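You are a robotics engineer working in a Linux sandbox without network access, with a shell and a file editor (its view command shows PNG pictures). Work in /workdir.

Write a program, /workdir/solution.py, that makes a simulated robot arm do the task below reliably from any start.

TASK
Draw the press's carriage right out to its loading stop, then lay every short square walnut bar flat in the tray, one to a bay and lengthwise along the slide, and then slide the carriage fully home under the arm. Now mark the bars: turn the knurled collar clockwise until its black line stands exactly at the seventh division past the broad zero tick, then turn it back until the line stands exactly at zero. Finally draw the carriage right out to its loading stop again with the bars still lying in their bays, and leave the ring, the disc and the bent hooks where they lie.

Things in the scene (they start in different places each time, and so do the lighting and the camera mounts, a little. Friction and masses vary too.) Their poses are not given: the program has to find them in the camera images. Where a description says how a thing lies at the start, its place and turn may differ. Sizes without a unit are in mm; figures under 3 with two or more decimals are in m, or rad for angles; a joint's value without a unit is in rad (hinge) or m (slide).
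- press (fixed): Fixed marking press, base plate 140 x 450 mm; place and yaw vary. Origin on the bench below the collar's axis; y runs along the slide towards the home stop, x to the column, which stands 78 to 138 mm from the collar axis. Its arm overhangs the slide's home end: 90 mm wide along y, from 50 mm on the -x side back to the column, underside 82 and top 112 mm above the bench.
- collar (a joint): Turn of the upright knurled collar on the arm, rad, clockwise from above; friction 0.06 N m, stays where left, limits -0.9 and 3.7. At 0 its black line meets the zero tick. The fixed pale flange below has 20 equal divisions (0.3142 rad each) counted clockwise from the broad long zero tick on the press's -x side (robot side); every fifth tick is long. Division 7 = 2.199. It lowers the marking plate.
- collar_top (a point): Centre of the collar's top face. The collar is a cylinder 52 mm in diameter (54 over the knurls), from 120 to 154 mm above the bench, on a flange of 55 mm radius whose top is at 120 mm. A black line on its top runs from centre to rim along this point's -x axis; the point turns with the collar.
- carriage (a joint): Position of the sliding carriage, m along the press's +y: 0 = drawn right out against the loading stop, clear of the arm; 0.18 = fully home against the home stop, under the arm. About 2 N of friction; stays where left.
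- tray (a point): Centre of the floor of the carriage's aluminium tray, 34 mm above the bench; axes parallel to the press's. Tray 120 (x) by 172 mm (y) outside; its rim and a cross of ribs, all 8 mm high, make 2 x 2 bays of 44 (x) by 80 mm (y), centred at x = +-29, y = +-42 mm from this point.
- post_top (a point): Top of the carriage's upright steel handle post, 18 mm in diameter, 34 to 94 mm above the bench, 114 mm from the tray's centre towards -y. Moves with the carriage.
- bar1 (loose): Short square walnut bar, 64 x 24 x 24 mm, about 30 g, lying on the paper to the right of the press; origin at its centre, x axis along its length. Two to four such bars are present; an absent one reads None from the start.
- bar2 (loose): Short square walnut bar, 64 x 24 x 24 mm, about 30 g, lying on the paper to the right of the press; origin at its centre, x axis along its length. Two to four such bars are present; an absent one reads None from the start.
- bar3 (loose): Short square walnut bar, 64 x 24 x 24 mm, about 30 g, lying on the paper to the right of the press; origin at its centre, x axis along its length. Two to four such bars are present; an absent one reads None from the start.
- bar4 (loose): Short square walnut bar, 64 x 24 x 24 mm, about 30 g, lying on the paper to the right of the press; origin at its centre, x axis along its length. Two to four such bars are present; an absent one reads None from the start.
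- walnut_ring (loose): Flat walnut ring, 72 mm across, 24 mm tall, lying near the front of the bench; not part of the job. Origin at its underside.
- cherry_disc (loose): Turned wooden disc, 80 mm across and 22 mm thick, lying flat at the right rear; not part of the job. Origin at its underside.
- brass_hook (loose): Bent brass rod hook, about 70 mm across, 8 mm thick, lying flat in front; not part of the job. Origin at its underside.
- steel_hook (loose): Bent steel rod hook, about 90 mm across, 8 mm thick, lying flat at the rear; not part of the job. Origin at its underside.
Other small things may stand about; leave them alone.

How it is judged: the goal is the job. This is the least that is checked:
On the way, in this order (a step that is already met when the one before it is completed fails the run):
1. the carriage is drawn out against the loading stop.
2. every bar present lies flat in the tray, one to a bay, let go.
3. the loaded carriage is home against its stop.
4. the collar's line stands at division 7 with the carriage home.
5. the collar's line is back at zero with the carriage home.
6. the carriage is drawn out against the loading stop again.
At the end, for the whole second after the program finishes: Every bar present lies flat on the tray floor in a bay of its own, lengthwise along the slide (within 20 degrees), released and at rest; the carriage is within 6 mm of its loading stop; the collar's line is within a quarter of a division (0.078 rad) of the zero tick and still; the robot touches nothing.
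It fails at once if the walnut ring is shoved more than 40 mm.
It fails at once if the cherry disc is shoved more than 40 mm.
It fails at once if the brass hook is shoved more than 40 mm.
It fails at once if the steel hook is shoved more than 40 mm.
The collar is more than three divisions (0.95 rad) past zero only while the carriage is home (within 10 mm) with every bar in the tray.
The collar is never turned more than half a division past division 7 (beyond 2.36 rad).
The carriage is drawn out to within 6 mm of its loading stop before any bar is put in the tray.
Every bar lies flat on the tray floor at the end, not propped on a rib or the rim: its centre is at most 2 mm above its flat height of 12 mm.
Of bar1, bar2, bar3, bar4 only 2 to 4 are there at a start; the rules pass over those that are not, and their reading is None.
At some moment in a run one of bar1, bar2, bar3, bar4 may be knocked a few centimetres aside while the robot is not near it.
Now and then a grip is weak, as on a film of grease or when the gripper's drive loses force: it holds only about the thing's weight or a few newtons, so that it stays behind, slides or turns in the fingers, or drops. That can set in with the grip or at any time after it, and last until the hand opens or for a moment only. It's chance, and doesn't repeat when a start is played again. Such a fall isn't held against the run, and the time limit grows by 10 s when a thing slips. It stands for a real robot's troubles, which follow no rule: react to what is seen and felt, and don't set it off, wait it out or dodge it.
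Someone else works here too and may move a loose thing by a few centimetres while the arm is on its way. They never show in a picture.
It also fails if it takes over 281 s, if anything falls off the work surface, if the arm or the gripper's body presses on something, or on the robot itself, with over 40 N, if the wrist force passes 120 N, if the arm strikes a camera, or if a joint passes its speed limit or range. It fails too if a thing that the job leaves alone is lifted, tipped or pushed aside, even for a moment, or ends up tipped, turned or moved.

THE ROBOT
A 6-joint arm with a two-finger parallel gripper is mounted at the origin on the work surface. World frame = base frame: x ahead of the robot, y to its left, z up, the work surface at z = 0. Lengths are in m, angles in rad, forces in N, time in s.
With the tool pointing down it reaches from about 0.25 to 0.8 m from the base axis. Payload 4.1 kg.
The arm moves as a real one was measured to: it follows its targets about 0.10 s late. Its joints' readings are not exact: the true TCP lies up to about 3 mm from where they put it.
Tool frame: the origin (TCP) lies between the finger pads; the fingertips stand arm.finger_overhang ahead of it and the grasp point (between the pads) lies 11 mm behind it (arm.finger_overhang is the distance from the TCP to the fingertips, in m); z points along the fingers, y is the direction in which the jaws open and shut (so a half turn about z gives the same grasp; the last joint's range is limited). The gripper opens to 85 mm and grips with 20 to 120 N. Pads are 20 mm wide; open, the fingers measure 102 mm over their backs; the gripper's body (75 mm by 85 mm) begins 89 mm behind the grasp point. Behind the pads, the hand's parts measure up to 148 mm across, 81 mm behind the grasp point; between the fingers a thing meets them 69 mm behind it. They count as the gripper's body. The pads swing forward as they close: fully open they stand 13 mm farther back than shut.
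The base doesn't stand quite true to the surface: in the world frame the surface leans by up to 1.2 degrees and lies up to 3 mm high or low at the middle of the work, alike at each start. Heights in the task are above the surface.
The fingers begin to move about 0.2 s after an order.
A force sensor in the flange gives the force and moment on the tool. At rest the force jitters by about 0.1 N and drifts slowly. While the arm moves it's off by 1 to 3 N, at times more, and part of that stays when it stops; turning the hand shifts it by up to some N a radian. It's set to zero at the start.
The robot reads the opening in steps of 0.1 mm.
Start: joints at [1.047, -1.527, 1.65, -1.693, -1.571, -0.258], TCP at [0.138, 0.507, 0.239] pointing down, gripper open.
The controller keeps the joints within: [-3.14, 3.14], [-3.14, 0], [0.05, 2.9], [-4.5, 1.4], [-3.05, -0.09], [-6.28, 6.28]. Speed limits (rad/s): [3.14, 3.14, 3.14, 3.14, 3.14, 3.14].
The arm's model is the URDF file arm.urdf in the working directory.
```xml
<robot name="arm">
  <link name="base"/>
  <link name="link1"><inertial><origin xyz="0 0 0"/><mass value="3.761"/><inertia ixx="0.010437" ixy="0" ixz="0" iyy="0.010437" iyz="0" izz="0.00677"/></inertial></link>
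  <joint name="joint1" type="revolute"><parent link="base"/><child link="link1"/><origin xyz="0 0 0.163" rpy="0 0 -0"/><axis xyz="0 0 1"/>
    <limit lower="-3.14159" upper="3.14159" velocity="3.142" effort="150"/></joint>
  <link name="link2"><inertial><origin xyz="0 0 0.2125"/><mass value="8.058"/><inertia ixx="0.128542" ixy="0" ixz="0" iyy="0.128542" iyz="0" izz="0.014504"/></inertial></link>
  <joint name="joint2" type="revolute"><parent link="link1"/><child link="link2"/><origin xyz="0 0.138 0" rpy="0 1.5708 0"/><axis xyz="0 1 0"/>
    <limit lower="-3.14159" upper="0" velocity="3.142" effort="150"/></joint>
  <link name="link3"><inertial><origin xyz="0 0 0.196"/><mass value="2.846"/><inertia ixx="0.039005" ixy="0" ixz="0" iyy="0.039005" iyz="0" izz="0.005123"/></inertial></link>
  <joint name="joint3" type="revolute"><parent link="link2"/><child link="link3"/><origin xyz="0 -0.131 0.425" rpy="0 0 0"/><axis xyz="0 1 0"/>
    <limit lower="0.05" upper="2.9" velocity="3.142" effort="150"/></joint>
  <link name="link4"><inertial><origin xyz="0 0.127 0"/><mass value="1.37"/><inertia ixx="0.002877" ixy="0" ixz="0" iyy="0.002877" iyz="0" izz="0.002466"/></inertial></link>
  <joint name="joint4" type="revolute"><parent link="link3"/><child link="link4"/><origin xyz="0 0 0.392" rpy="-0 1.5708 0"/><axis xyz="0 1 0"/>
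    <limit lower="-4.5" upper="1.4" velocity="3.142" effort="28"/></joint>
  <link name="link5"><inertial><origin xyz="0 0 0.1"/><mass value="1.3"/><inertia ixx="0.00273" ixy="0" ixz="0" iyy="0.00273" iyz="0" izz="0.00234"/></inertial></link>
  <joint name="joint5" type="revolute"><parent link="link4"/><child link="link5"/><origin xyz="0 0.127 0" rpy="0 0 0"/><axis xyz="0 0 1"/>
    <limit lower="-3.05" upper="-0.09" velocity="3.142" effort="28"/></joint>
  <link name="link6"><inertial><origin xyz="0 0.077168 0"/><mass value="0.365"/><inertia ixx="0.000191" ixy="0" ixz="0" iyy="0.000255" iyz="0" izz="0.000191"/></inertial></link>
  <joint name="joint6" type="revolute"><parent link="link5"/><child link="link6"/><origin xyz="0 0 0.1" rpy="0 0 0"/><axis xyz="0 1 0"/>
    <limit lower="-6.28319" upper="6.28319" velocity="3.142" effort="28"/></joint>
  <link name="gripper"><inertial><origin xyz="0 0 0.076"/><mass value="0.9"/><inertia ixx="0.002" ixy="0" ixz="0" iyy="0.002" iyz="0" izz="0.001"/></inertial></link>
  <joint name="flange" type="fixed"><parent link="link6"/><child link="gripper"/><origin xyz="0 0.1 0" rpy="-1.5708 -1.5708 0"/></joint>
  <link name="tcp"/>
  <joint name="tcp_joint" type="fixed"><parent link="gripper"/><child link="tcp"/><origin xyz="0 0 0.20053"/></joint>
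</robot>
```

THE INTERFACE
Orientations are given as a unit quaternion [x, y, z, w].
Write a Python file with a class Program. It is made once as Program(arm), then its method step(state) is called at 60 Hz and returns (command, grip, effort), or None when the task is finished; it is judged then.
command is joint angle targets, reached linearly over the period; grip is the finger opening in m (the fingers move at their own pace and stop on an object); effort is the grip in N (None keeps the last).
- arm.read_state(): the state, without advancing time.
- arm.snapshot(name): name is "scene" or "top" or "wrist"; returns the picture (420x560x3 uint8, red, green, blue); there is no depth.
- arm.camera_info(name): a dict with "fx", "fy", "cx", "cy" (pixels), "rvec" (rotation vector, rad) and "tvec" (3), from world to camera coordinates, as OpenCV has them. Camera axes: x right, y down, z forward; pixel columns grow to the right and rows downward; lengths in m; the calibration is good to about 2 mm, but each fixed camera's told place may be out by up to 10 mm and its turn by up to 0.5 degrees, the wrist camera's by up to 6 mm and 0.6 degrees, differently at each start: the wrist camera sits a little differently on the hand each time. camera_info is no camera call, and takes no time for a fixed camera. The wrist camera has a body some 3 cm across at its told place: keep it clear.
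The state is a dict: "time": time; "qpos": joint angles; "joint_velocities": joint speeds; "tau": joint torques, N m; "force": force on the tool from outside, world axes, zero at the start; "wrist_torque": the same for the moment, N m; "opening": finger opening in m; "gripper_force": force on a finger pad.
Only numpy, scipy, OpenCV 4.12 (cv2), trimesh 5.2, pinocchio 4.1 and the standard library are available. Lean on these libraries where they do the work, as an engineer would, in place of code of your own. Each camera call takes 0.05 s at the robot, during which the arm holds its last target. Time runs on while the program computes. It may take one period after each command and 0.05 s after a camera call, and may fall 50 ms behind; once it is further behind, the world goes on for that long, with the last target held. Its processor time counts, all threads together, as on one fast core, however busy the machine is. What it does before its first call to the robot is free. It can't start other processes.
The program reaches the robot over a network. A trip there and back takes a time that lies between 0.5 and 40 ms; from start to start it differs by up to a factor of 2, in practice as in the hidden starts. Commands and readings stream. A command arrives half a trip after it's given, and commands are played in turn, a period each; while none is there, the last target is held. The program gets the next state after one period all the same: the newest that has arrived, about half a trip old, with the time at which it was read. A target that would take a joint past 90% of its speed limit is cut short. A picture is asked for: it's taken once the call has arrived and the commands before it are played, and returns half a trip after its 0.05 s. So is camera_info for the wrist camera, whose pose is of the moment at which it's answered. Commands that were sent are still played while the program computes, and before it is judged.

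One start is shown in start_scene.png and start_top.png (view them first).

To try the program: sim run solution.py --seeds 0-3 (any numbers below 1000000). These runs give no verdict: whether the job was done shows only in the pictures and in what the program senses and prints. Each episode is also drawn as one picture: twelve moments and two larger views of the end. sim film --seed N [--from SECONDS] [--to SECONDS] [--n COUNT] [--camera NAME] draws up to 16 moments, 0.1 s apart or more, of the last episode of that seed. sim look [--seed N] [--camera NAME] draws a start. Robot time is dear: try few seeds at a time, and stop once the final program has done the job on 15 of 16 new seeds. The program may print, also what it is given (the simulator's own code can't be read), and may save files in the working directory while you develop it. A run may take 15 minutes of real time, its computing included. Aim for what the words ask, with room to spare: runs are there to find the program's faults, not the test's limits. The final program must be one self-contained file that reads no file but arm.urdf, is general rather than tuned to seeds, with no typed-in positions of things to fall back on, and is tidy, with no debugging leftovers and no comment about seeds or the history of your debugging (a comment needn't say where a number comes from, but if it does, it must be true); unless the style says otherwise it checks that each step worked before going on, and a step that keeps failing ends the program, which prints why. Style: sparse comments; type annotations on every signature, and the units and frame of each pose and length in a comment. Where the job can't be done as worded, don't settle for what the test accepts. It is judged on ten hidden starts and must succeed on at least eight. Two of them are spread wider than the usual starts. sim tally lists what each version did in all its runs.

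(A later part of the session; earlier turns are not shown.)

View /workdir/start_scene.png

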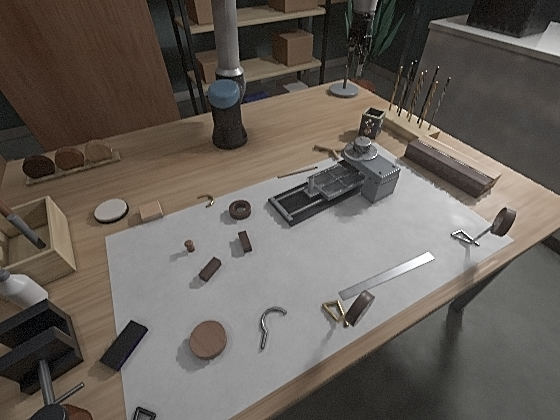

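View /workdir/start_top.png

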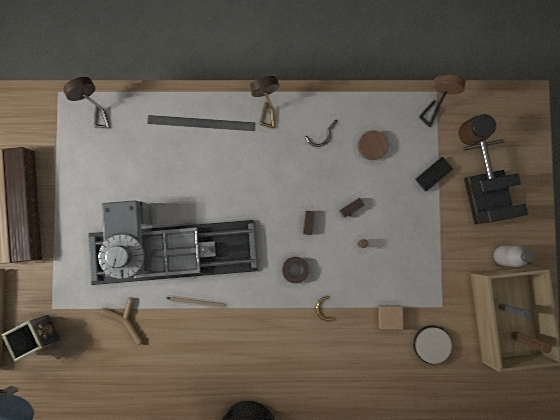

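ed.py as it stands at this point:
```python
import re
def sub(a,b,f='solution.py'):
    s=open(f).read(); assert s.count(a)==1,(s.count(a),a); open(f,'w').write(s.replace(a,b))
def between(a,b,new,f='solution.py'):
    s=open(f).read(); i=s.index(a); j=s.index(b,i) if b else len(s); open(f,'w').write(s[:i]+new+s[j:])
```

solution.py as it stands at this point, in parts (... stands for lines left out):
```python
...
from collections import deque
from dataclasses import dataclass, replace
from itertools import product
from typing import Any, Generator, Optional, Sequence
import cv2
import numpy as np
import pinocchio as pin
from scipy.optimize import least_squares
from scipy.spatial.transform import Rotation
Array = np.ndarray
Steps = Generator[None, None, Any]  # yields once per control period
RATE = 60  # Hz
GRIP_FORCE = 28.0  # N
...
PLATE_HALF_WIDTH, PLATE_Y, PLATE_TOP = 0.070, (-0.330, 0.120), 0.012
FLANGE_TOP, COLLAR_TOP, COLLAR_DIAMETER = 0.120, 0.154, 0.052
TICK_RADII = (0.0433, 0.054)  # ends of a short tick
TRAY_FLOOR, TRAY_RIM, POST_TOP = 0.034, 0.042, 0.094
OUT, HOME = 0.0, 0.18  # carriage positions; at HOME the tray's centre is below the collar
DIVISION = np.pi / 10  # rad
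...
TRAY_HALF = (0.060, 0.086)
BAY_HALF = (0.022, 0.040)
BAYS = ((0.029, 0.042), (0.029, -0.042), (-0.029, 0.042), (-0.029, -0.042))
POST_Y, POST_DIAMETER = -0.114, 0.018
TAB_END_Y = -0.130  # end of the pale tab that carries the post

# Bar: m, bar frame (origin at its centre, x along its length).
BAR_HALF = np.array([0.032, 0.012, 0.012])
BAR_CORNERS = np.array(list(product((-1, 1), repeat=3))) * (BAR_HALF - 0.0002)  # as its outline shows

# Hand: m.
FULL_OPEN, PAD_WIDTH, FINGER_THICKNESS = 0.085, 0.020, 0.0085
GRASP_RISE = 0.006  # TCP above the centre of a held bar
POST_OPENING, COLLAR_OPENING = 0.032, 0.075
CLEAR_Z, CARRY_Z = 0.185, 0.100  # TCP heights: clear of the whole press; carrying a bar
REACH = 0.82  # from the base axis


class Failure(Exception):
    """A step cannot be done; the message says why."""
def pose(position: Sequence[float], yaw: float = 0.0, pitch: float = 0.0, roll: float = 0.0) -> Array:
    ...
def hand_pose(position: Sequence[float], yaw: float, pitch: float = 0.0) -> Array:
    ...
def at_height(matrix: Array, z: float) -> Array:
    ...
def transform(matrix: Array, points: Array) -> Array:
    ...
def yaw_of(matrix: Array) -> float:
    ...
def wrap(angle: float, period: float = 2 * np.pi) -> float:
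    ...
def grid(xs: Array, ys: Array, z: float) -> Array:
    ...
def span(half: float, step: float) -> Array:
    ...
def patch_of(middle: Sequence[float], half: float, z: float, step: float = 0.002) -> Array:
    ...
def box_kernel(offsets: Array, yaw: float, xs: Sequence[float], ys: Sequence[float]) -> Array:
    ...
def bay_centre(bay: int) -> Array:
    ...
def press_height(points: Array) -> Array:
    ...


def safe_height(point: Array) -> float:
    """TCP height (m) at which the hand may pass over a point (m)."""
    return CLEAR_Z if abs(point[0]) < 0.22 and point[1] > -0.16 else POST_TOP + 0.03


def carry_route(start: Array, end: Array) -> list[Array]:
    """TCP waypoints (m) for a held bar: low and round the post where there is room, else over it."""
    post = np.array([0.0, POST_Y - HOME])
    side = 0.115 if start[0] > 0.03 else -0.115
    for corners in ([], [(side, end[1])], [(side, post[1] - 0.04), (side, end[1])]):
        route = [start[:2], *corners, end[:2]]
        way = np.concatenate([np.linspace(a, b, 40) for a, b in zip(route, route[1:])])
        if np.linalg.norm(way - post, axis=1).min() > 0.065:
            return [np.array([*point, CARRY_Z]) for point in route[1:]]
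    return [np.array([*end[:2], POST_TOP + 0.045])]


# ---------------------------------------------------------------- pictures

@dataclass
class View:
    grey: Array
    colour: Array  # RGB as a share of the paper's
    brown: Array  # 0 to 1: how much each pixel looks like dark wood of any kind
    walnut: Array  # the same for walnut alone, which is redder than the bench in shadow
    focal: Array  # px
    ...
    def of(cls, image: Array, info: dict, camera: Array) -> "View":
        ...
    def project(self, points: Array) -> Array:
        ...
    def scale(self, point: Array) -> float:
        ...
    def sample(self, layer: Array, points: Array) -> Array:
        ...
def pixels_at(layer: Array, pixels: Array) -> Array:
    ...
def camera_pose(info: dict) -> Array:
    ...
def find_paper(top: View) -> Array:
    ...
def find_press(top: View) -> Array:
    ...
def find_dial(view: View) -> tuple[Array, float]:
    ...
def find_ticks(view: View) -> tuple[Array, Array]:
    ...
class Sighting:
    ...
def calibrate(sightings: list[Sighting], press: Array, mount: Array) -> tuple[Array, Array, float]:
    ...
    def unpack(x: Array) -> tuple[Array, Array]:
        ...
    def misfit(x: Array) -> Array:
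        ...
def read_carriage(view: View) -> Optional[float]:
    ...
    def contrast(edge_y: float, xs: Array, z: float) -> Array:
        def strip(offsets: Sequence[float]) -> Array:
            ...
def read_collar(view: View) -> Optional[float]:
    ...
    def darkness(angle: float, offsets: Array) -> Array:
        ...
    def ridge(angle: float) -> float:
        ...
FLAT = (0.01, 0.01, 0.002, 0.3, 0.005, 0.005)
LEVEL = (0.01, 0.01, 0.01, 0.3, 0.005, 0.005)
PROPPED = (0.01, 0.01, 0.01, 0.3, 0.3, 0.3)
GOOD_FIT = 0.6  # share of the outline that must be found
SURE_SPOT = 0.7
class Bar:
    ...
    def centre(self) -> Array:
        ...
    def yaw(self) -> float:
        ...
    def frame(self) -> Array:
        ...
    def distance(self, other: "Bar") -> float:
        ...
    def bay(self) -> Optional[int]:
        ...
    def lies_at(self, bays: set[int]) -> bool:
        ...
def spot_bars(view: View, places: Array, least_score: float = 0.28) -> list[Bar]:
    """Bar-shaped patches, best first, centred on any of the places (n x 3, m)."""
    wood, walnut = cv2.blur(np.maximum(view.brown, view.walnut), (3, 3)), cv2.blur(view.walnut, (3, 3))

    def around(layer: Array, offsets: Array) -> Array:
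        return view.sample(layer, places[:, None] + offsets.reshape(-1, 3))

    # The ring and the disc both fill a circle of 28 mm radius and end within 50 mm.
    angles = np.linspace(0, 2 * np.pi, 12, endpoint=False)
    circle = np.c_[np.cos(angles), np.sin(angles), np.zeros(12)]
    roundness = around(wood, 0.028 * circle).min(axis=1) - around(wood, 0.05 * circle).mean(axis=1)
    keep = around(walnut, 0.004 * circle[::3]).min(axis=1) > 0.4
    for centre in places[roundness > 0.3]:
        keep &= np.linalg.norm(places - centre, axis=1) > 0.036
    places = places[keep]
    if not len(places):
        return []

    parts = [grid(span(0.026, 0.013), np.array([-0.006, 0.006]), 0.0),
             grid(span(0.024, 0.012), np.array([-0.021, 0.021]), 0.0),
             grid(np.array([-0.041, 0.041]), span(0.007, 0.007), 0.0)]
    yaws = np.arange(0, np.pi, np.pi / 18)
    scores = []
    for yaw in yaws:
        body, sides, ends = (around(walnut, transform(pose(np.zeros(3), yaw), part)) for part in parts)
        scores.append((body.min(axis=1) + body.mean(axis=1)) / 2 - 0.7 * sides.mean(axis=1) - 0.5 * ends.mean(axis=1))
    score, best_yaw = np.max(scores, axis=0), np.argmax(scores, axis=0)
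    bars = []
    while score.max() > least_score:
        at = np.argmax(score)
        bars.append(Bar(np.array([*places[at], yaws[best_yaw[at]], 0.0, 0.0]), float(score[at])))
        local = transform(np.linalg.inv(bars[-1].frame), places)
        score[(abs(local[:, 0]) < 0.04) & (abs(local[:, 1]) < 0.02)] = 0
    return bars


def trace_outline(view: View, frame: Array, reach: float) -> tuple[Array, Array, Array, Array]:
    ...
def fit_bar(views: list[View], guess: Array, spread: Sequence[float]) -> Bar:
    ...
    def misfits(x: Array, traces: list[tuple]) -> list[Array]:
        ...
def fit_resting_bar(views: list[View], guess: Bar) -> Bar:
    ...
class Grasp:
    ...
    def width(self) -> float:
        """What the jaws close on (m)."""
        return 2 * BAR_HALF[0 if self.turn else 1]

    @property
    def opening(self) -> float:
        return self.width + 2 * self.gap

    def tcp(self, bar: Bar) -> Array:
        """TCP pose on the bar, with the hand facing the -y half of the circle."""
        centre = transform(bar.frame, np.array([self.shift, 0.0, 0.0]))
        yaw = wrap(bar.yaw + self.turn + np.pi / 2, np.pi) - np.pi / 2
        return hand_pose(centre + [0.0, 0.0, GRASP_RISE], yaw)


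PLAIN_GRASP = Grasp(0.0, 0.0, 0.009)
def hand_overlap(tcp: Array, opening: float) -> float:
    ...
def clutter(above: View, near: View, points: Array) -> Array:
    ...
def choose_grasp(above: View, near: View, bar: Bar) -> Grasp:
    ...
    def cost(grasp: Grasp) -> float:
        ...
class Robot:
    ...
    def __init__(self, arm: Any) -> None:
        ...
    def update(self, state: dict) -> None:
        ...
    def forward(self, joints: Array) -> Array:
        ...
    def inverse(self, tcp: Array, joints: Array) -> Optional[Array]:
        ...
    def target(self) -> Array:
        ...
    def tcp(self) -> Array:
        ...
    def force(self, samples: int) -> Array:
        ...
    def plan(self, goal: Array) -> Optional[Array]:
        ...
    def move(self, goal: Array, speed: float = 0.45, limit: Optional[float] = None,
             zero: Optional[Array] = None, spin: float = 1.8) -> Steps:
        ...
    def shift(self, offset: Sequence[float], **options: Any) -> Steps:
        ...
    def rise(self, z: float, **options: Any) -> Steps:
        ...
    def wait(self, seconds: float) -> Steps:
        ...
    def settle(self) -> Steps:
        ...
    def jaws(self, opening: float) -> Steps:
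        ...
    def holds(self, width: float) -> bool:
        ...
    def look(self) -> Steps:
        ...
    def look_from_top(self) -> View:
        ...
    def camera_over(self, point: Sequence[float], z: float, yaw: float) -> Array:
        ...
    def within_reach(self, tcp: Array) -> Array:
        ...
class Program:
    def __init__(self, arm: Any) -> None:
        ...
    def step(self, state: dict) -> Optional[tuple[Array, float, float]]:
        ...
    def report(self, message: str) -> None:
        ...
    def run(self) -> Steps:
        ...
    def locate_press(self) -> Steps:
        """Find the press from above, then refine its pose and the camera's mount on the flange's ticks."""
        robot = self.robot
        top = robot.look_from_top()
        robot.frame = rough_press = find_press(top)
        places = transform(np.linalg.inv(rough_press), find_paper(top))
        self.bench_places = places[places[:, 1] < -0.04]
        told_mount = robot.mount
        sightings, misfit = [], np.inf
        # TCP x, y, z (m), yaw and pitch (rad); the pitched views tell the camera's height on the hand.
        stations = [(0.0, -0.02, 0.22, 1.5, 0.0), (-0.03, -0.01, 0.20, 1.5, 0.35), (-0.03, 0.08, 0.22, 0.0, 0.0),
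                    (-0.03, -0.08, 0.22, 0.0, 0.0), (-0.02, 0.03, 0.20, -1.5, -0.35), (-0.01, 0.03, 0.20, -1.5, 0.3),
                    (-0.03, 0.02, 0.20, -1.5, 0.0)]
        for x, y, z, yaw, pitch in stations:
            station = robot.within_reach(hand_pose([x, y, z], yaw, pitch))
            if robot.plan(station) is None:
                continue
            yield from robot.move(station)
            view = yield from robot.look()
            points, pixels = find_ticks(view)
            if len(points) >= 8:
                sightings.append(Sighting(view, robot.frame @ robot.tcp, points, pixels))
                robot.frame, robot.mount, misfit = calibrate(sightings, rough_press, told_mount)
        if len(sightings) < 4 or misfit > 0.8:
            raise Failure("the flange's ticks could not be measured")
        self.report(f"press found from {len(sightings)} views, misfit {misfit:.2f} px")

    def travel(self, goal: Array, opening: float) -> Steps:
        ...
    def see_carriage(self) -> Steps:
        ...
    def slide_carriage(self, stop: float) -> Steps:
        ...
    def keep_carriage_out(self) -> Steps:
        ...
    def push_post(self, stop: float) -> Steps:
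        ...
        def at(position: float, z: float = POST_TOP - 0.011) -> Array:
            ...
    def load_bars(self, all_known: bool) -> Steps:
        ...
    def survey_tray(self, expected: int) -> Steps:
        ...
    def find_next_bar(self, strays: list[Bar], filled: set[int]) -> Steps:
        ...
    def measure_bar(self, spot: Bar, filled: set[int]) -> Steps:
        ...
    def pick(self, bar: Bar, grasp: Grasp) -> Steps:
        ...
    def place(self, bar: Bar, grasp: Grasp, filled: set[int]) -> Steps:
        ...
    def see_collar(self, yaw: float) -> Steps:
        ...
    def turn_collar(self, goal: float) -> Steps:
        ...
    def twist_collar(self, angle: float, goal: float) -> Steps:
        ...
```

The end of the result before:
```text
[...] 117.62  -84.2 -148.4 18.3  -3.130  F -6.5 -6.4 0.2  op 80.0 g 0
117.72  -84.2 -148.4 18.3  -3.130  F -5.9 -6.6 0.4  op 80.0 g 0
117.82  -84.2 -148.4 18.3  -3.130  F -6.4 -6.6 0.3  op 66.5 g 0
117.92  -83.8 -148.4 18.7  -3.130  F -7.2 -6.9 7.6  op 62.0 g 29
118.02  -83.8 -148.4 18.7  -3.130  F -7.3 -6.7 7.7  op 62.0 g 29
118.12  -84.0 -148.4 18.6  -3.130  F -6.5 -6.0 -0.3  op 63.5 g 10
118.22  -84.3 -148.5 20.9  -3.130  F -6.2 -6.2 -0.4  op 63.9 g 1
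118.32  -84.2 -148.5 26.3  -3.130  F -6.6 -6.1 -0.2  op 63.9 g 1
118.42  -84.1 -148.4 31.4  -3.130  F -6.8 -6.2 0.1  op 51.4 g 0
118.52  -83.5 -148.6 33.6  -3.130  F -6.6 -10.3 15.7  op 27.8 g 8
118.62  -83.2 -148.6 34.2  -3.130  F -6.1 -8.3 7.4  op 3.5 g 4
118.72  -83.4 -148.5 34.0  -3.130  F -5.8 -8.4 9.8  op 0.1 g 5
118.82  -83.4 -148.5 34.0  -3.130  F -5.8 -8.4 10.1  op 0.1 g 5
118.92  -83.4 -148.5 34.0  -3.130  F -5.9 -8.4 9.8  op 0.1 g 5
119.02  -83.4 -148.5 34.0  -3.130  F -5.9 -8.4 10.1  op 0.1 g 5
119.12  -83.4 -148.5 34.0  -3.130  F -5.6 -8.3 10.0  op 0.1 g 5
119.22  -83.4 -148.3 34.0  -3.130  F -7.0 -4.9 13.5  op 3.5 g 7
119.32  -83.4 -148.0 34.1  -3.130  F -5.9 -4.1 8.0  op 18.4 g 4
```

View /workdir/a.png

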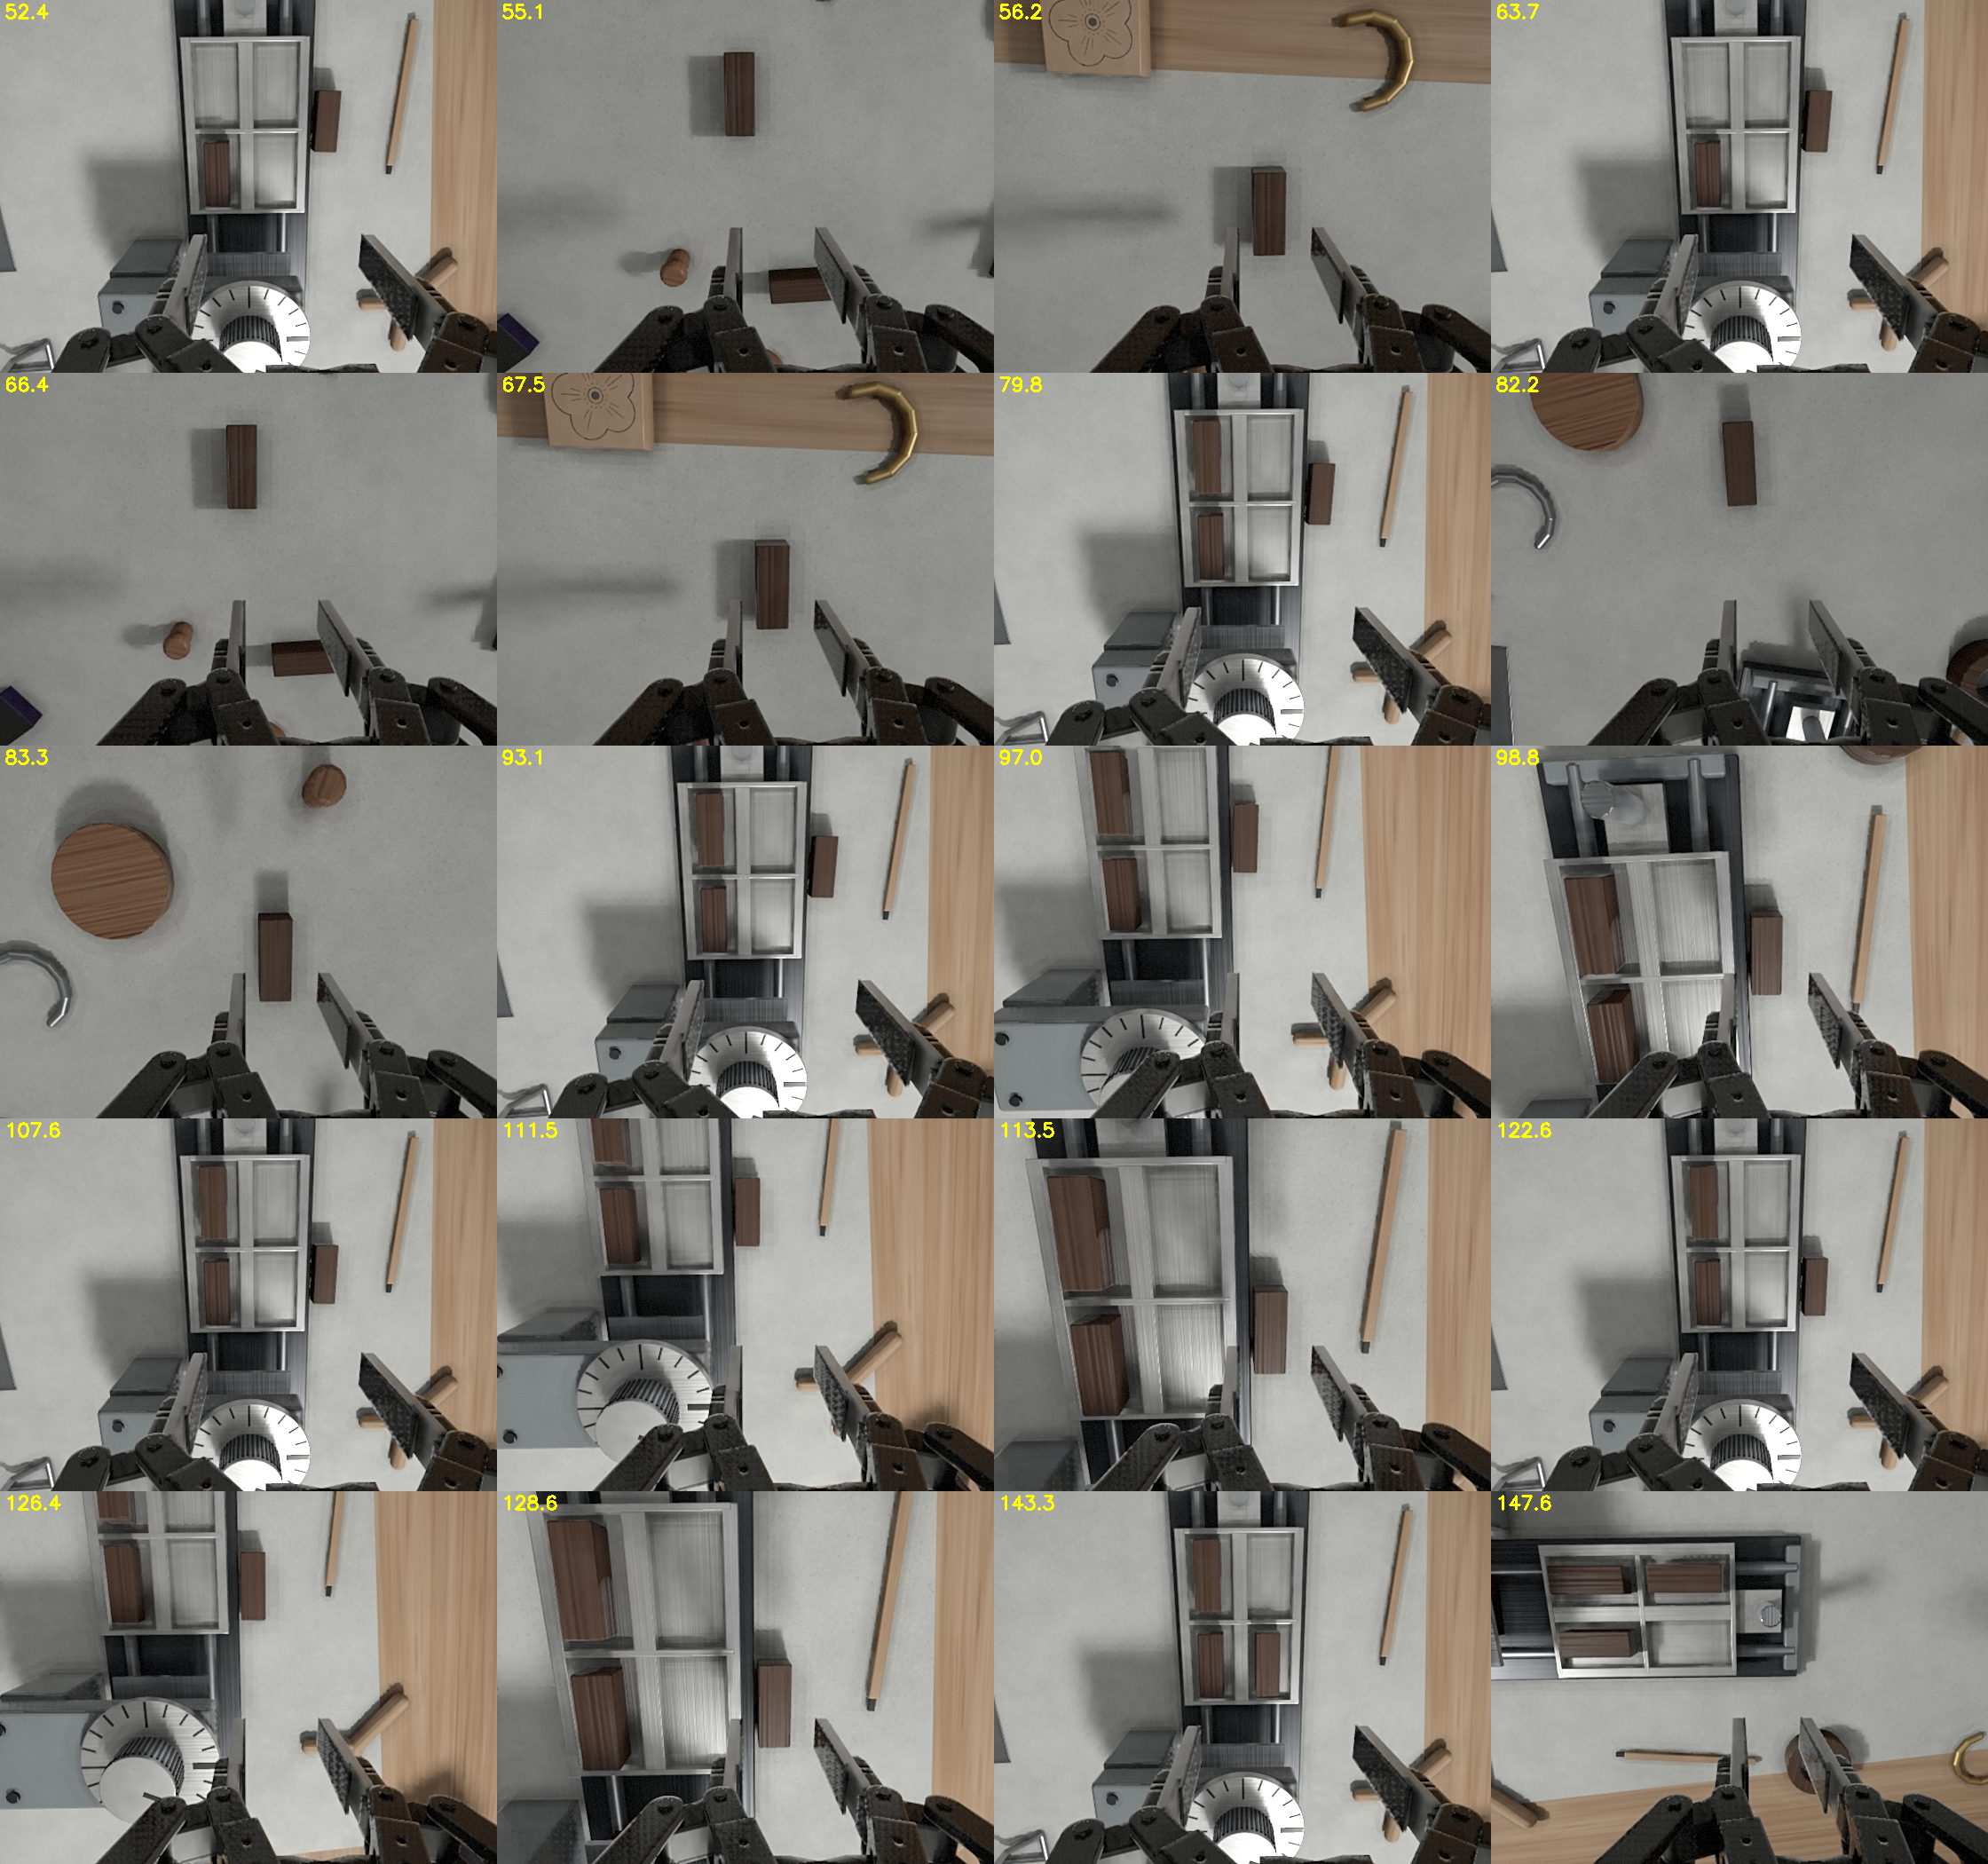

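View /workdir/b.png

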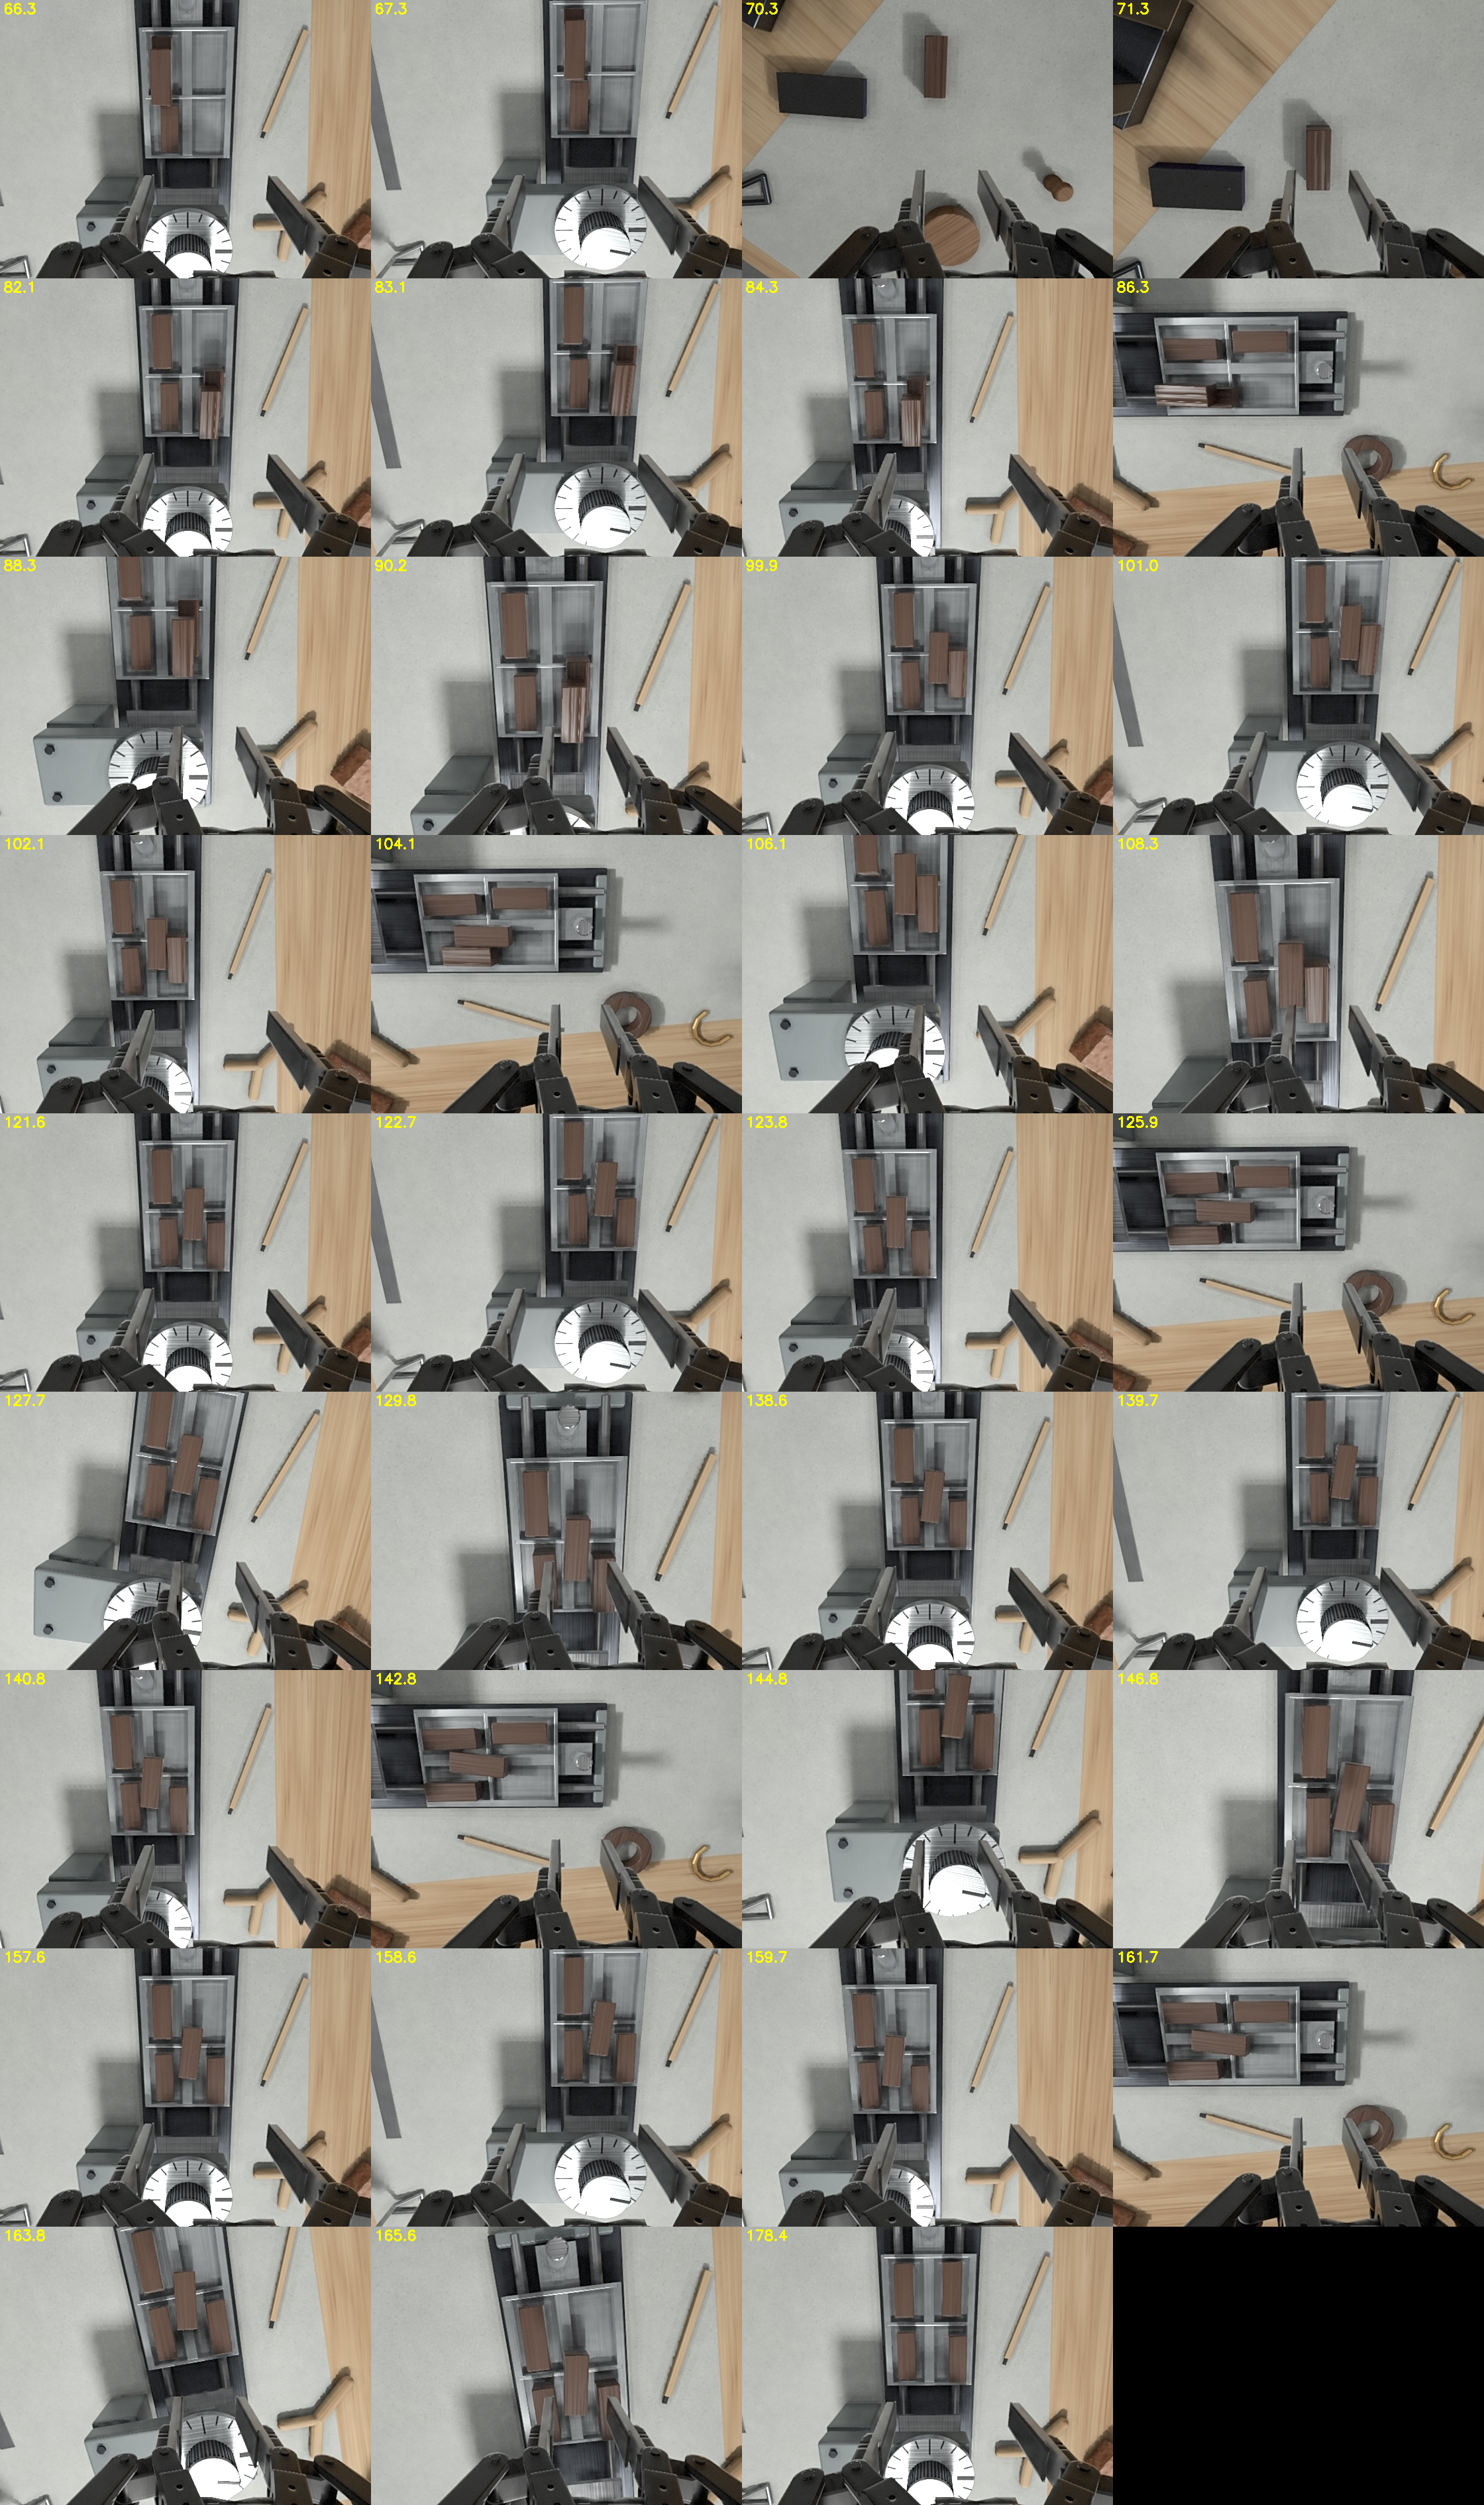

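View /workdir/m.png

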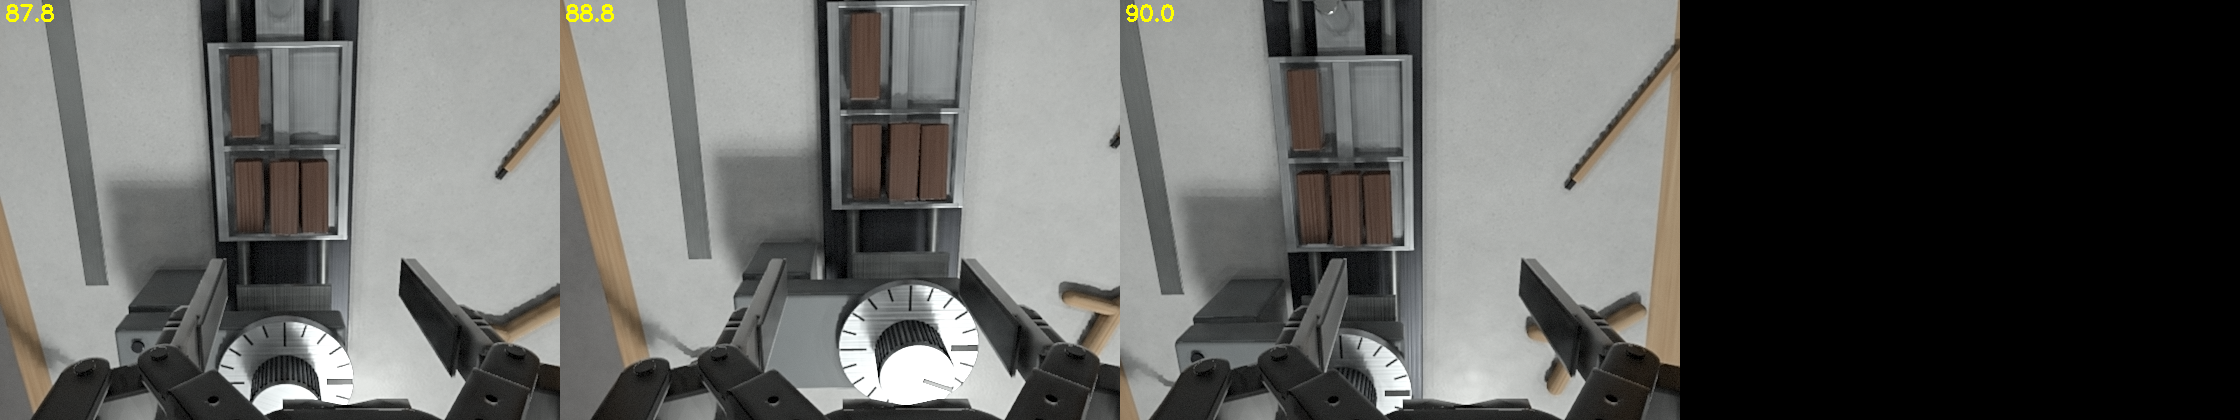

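```bash
cd /workdir; python3 - <<'E'
from ed import *
sub('places[roundness > 0.3]','places[(roundness > 0.3) & (press_height(places) == 0)]')
sub('''        told_mount = robot.mount
''','''        spots = spot_bars(replace(top, camera=np.linalg.inv(rough_press) @ top.camera), self.bench_places, 0.8)
        self.bar_count = int(np.clip(len(spots), self.bar_count, len(BAYS)))
        told_mount = robot.mount
''')
between('def carry_route','# ---------------------------------------------------------------- pictures','''def carry_route(start: Array, end: Array) -> list[Array]:
    """TCP waypoints (m) for a held bar: low, round the post and into the tray from the robot's side."""
    post = np.array([0.0, POST_Y - HOME])
    beside_bay, behind = (-0.115, end[1]), post[1] - 0.08
    detours = [[beside_bay], [(-0.085, behind), beside_bay], [(start[0], behind), (-0.085, behind), beside_bay]]
    if start[0] < 0 or start[1] > post[1]:
        detours.insert(0, [])
    for corners in detours:
        route = [start[:2], *corners, end[:2]]
        way = np.concatenate([np.linspace(a, b, 40) for a, b in zip(route, route[1:])])
        if np.linalg.norm(way - post, axis=1).min() > 0.06:
            return [np.array([*point, CARRY_Z]) for point in route[1:]]
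    return [np.array([*end[:2], POST_TOP + 0.045])]  # it starts beside the post: go over the top


''')
sub('GRASP_RISE = 0.006  # TCP above the centre of a held bar\n','')
sub('''    def tcp(self, bar''','''    @property
    def rise(self) -> float:
        """Height (m) of the TCP above the bar's centre; wide-set pads stand farther back."""
        return 0.001 if self.turn else 0.006

    def tcp(self, bar''')
s=open('solution.py').read(); s=s.replace('centre + [0.0, 0.0, GRASP_RISE]','centre + [0.0, 0.0, self.rise]').replace('GRASP_RISE','grasp.rise'); open('solution.py','w').write(s)
E
cat > t9.py <<'E'
import pickle,sys,glob
from solution import *
np.set_printoptions(precision=3,suppress=True,linewidth=150)
def V(s): return View.of(s['im'],s['info'],s['tcp']@s['mount'])
for f in ('d/run_2194098.pkl','d/run_2195314.pkl'):
    W=[s for s in pickle.load(open(f,'rb'))['shots'] if s['n']=='wrist']
    for a,b in zip(W,W[1:]):
        if abs(a['tcp'][2,3]-.185)<.002 and b['tcp'][2,3]<.17 and a['op']>.04:
            va,vb=V(a),V(b); c=b['tcp'][:3,3]; z=min(press_height(c),.038)+.012
            sp=min(spot_bars(va,patch_of(c,.03,z)),key=lambda s:np.linalg.norm(s.centre[:2]-c[:2])); s1=fit_resting_bar([va],sp); print(round(a['t']),'single',s1)
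            l=fit_bar([va,vb],s1.state*[1,1,1,1,0,0],LEVEL); print('    level',l, '\n    level0',fit_bar([va,vb],np.r_[s1.state[:2],z,s1.state[3],0,0],LEVEL))
            print('    prop ',max((fit_bar([va,vb],np.r_[l.state[:4],t],PROPPED) for t in ((0.0, 0.0), (0.0, 0.4), (0.0, -0.4), (0.3, 0.0), (-0.3, 0.0))),key=lambda b:b.score))
W=[s for s in pickle.load(open('d/run_2192789.pkl','rb'))['shots'] if s['n']=='wrist' and 87<s['t']<91]
for s in W:
    v=V(s)
    for sp in spot_bars(v,patch_of((0,-HOME),.15,.05)):
        b=fit_bar([v],np.r_[sp.centre[:2],.046,sp.state[3:]],FLAT); print(round(s['t']),sp,b.bay(),round(b.score,2),fit_resting_bar([v],sp))
E
python3 t9.py
```

```text
97 single Bar(state=array([-0.084, -0.186,  0.026,  1.54 , -0.   ,  0.   ]), score=0.9444444444444444)
    level Bar(state=array([-0.084, -0.187,  0.025,  1.534,  0.   ,  0.001]), score=0.7384615384615385) 
    level0 Bar(state=array([-0.084, -0.187,  0.025,  1.534,  0.   ,  0.001]), score=0.7384615384615385)
    prop  Bar(state=array([-0.084, -0.187,  0.026,  1.566,  0.425,  0.09 ]), score=0.8113207547169812)
112 single Bar(state=array([-0.084, -0.148,  0.013,  1.567, -0.   ,  0.   ]), score=0.9607843137254902)
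    level Bar(state=array([-0.084, -0.148,  0.013,  1.582,  0.   ,  0.001]), score=0.8615384615384616) 
    level0 Bar(state=array([-0.084, -0.148,  0.013,  1.583,  0.   ,  0.001]), score=0.8769230769230769)
    prop  Bar(state=array([-0.085, -0.15 ,  0.02 ,  1.579,  0.231,  0.084]), score=0.8769230769230769)
126 single Bar(state=array([-0.083, -0.137,  0.024,  1.579,  0.254, -0.054]), score=1.0)
    level Bar(state=array([-0.085, -0.135,  0.013,  1.574,  0.   ,  0.001]), score=0.6470588235294118) 
    level0 Bar(state=array([-0.085, -0.135,  0.013,  1.574, -0.   ,  0.001]), score=0.6470588235294118)
    prop  Bar(state=array([-0.083, -0.135,  0.013,  1.573, -0.007, -0.143]), score=0.9393939393939394)
88 single Bar(state=array([-0.031, -0.133,  0.078,  1.571,  0.026,  0.351]), score=0.7)
    level Bar(state=array([-0.028, -0.142,  0.086,  1.555,  0.   , -0.   ]), score=0.45161290322580644) 
    level0 Bar(state=array([-0.031, -0.13 ,  0.06 ,  1.456,  0.   , -0.   ]), score=0.3333333333333333)
    prop  Bar(state=array([-0.028, -0.132,  0.079,  1.564,  0.556, -0.007]), score=0.6551724137931034)
106 single Bar(state=array([-0.038, -0.154,  0.054,  1.555, -0.   , -0.   ]), score=0.6666666666666666)
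    level Bar(state=array([-0.038, -0.154,  0.046,  1.555,  0.   , -0.   ]), score=0.6607142857142857) 
    level0 Bar(state=array([-0.038, -0.154,  0.044,  1.556,  0.   , -0.   ]), score=0.5892857142857143)
    prop  Bar(state=array([-0.038, -0.155,  0.051,  1.59 ,  0.185,  0.119]), score=0.6842105263157895)
128 single Bar(state=array([-0.008, -0.174,  0.057,  1.556,  0.574,  0.129]), score=0.9821428571428571)
    level Bar(state=array([-0.009, -0.175,  0.054,  1.524,  0.001,  0.002]), score=0.8596491228070176) 
    level0 Bar(state=array([-0.009, -0.175,  0.054,  1.525,  0.001,  0.002]), score=0.8596491228070176)
    prop  Bar(state=array([-0.009, -0.176,  0.057,  1.493, -0.571,  0.064]), score=0.8571428571428571)
145 single Bar(state=array([ 0.025, -0.137,  0.053,  1.598, -0.   ,  0.   ]), score=0.7894736842105263)
    level Bar(state=array([ 0.025, -0.138,  0.046,  1.596,  0.001,  0.001]), score=0.7678571428571429) 
    level0 Bar(state=array([ 0.025, -0.138,  0.046,  1.596,  0.001,  0.001]), score=0.7678571428571429)
    prop  Bar(state=array([ 0.025, -0.138,  0.048,  1.598,  0.166,  0.01 ]), score=0.8095238095238095)
164 single Bar(state=array([-0.004, -0.17 ,  0.059,  1.456,  0.   , -0.   ]), score=0.9322033898305084)
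    level Bar(state=array([-0.005, -0.171,  0.054,  1.45 ,  0.001,  0.   ]), score=0.8771929824561403) 
    level0 Bar(state=array([-0.005, -0.171,  0.054,  1.451,  0.001,  0.   ]), score=0.8771929824561403)
    prop  Bar(state=array([-0.005, -0.171,  0.056,  1.46 ,  0.122, -0.005]), score=0.9285714285714286)
88 Bar(state=array([ 0.026, -0.226,  0.05 ,  1.571,  0.   ,  0.   ]), score=1.0) 1 0.85 Bar(state=array([ 0.03 , -0.221,  0.047,  1.562, -0.099, -0.059]), score=0.9038461538461539)
88 Bar(state=array([ 0.03 , -0.142,  0.05 ,  1.745,  0.   ,  0.   ]), score=0.7127363085746765) 0 0.7 Bar(state=array([ 0.028, -0.139,  0.053,  1.57 , -0.018,  0.021]), score=0.7083333333333334)
88 Bar(state=array([-0.032, -0.14 ,  0.05 ,  1.571,  0.   ,  0.   ]), score=0.6499999761581421) None 0.6 Bar(state=array([-0.028, -0.136,  0.043,  1.584, -0.   , -0.   ]), score=0.574468085106383)
88 Bar(state=array([-0.004, -0.16 ,  0.05 ,  2.967,  0.   ,  0.   ]), score=0.48144423961639404) None 0.46 Bar(state=array([-0.007, -0.159,  0.048,  3.177, -0.34 , -0.163]), score=0.5208333333333334)
88 Bar(state=array([-0.004, -0.116,  0.05 ,  0.175,  0.   ,  0.   ]), score=0.4731175899505615) None 0.43 Bar(state=array([-0.013, -0.113,  0.045,  0.519,  0.976,  0.553]), score=0.5263157894736842)
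88 Bar(state=array([-0.002, -0.136,  0.05 ,  1.745,  0.   ,  0.   ]), score=0.36621737480163574) None 0.35 Bar(state=array([-0.003, -0.139,  0.061,  1.579, -0.192,  0.126]), score=0.3877551020408163)
89 Bar(state=array([ 0.026, -0.226,  0.05 ,  1.571,  0.   ,  0.   ]), score=1.0) 1 0.93 Bar(state=array([ 0.03 , -0.223,  0.053,  1.558, -0.144,  0.015]), score=0.9482758620689655)
89 Bar(state=array([ 0.03 , -0.136,  0.05 ,  1.396,  0.   ,  0.   ]), score=0.7182644605636597) None 0.58 Bar(state=array([ 0.029, -0.137,  0.055,  1.57 ,  0.   ,  0.   ]), score=0.7254901960784313)
89 Bar(state=array([-0.034, -0.14 ,  0.05 ,  1.571,  0.   ,  0.   ]), score=0.6499999761581421) None 0.49 Bar(state=array([-0.025, -0.138,  0.06 ,  1.525,  0.   ,  0.   ]), score=0.5576923076923077)
89 Bar(state=array([-0.006, -0.116,  0.05 ,  0.175,  0.   ,  0.   ]), score=0.4665948748588562) None 0.42 Bar(state=array([-0.015, -0.114,  0.044,  0.296,  1.175,  0.323]), score=0.5121951219512195)
89 Bar(state=array([ 0.004, -0.158,  0.05 ,  0.175,  0.   ,  0.   ]), score=0.45271265506744385) None 0.41 Bar(state=array([ 0.009, -0.16 ,  0.049, -0.004, -0.004,  0.041]), score=0.4807692307692308)
89 Bar(state=array([-0.004, -0.136,  0.05 ,  1.745,  0.   ,  0.   ]), score=0.3548913598060608) None 0.24 Bar(state=array([-0.002, -0.138,  0.059,  1.575,  0.   , -0.   ]), score=0.3076923076923077)
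90 Bar(state=array([ 0.028, -0.226,  0.05 ,  1.571,  0.   ,  0.   ]), score=1.0) 1 0.7 Bar(state=array([ 0.029, -0.222,  0.055,  1.559,  0.   ,  0.002]), score=0.9090909090909091)
90 Bar(state=array([ 0.032, -0.142,  0.05 ,  1.745,  0.   ,  0.   ]), score=0.6524296402931213) None 0.49 Bar(state=array([ 0.032, -0.138,  0.047,  1.571, -0.   , -0.   ]), score=0.5102040816326531)
90 Bar(state=array([-0.03 , -0.14 ,  0.05 ,  1.571,  0.   ,  0.   ]), score=0.6499999761581421) 2 0.65 Bar(state=array([-0.028, -0.136,  0.042,  1.575, -0.   ,  0.   ]), score=0.6458333333333334)
90 Bar(state=array([-0.004, -0.16 ,  0.05 ,  2.967,  0.   ,  0.   ]), score=0.4819064736366272) None 0.43 Bar(state=array([-0.008, -0.157,  0.051,  3.124,  0.   , -0.   ]), score=0.46938775510204084)
90 Bar(state=array([-0.004, -0.116,  0.05 ,  0.175,  0.   ,  0.   ]), score=0.45905035734176636) None 0.46 Bar(state=array([-0.008, -0.119,  0.051, -0.051, -0.117,  0.015]), score=0.4791666666666667)
90 Bar(state=array([ 0.   , -0.136,  0.05 ,  1.745,  0.   ,  0.   ]), score=0.30005431175231934) None 0.21 Bar(state=array([-0.006, -0.14 ,  0.067,  1.549,  0.04 ,  0.478]), score=0.3076923076923077)
```

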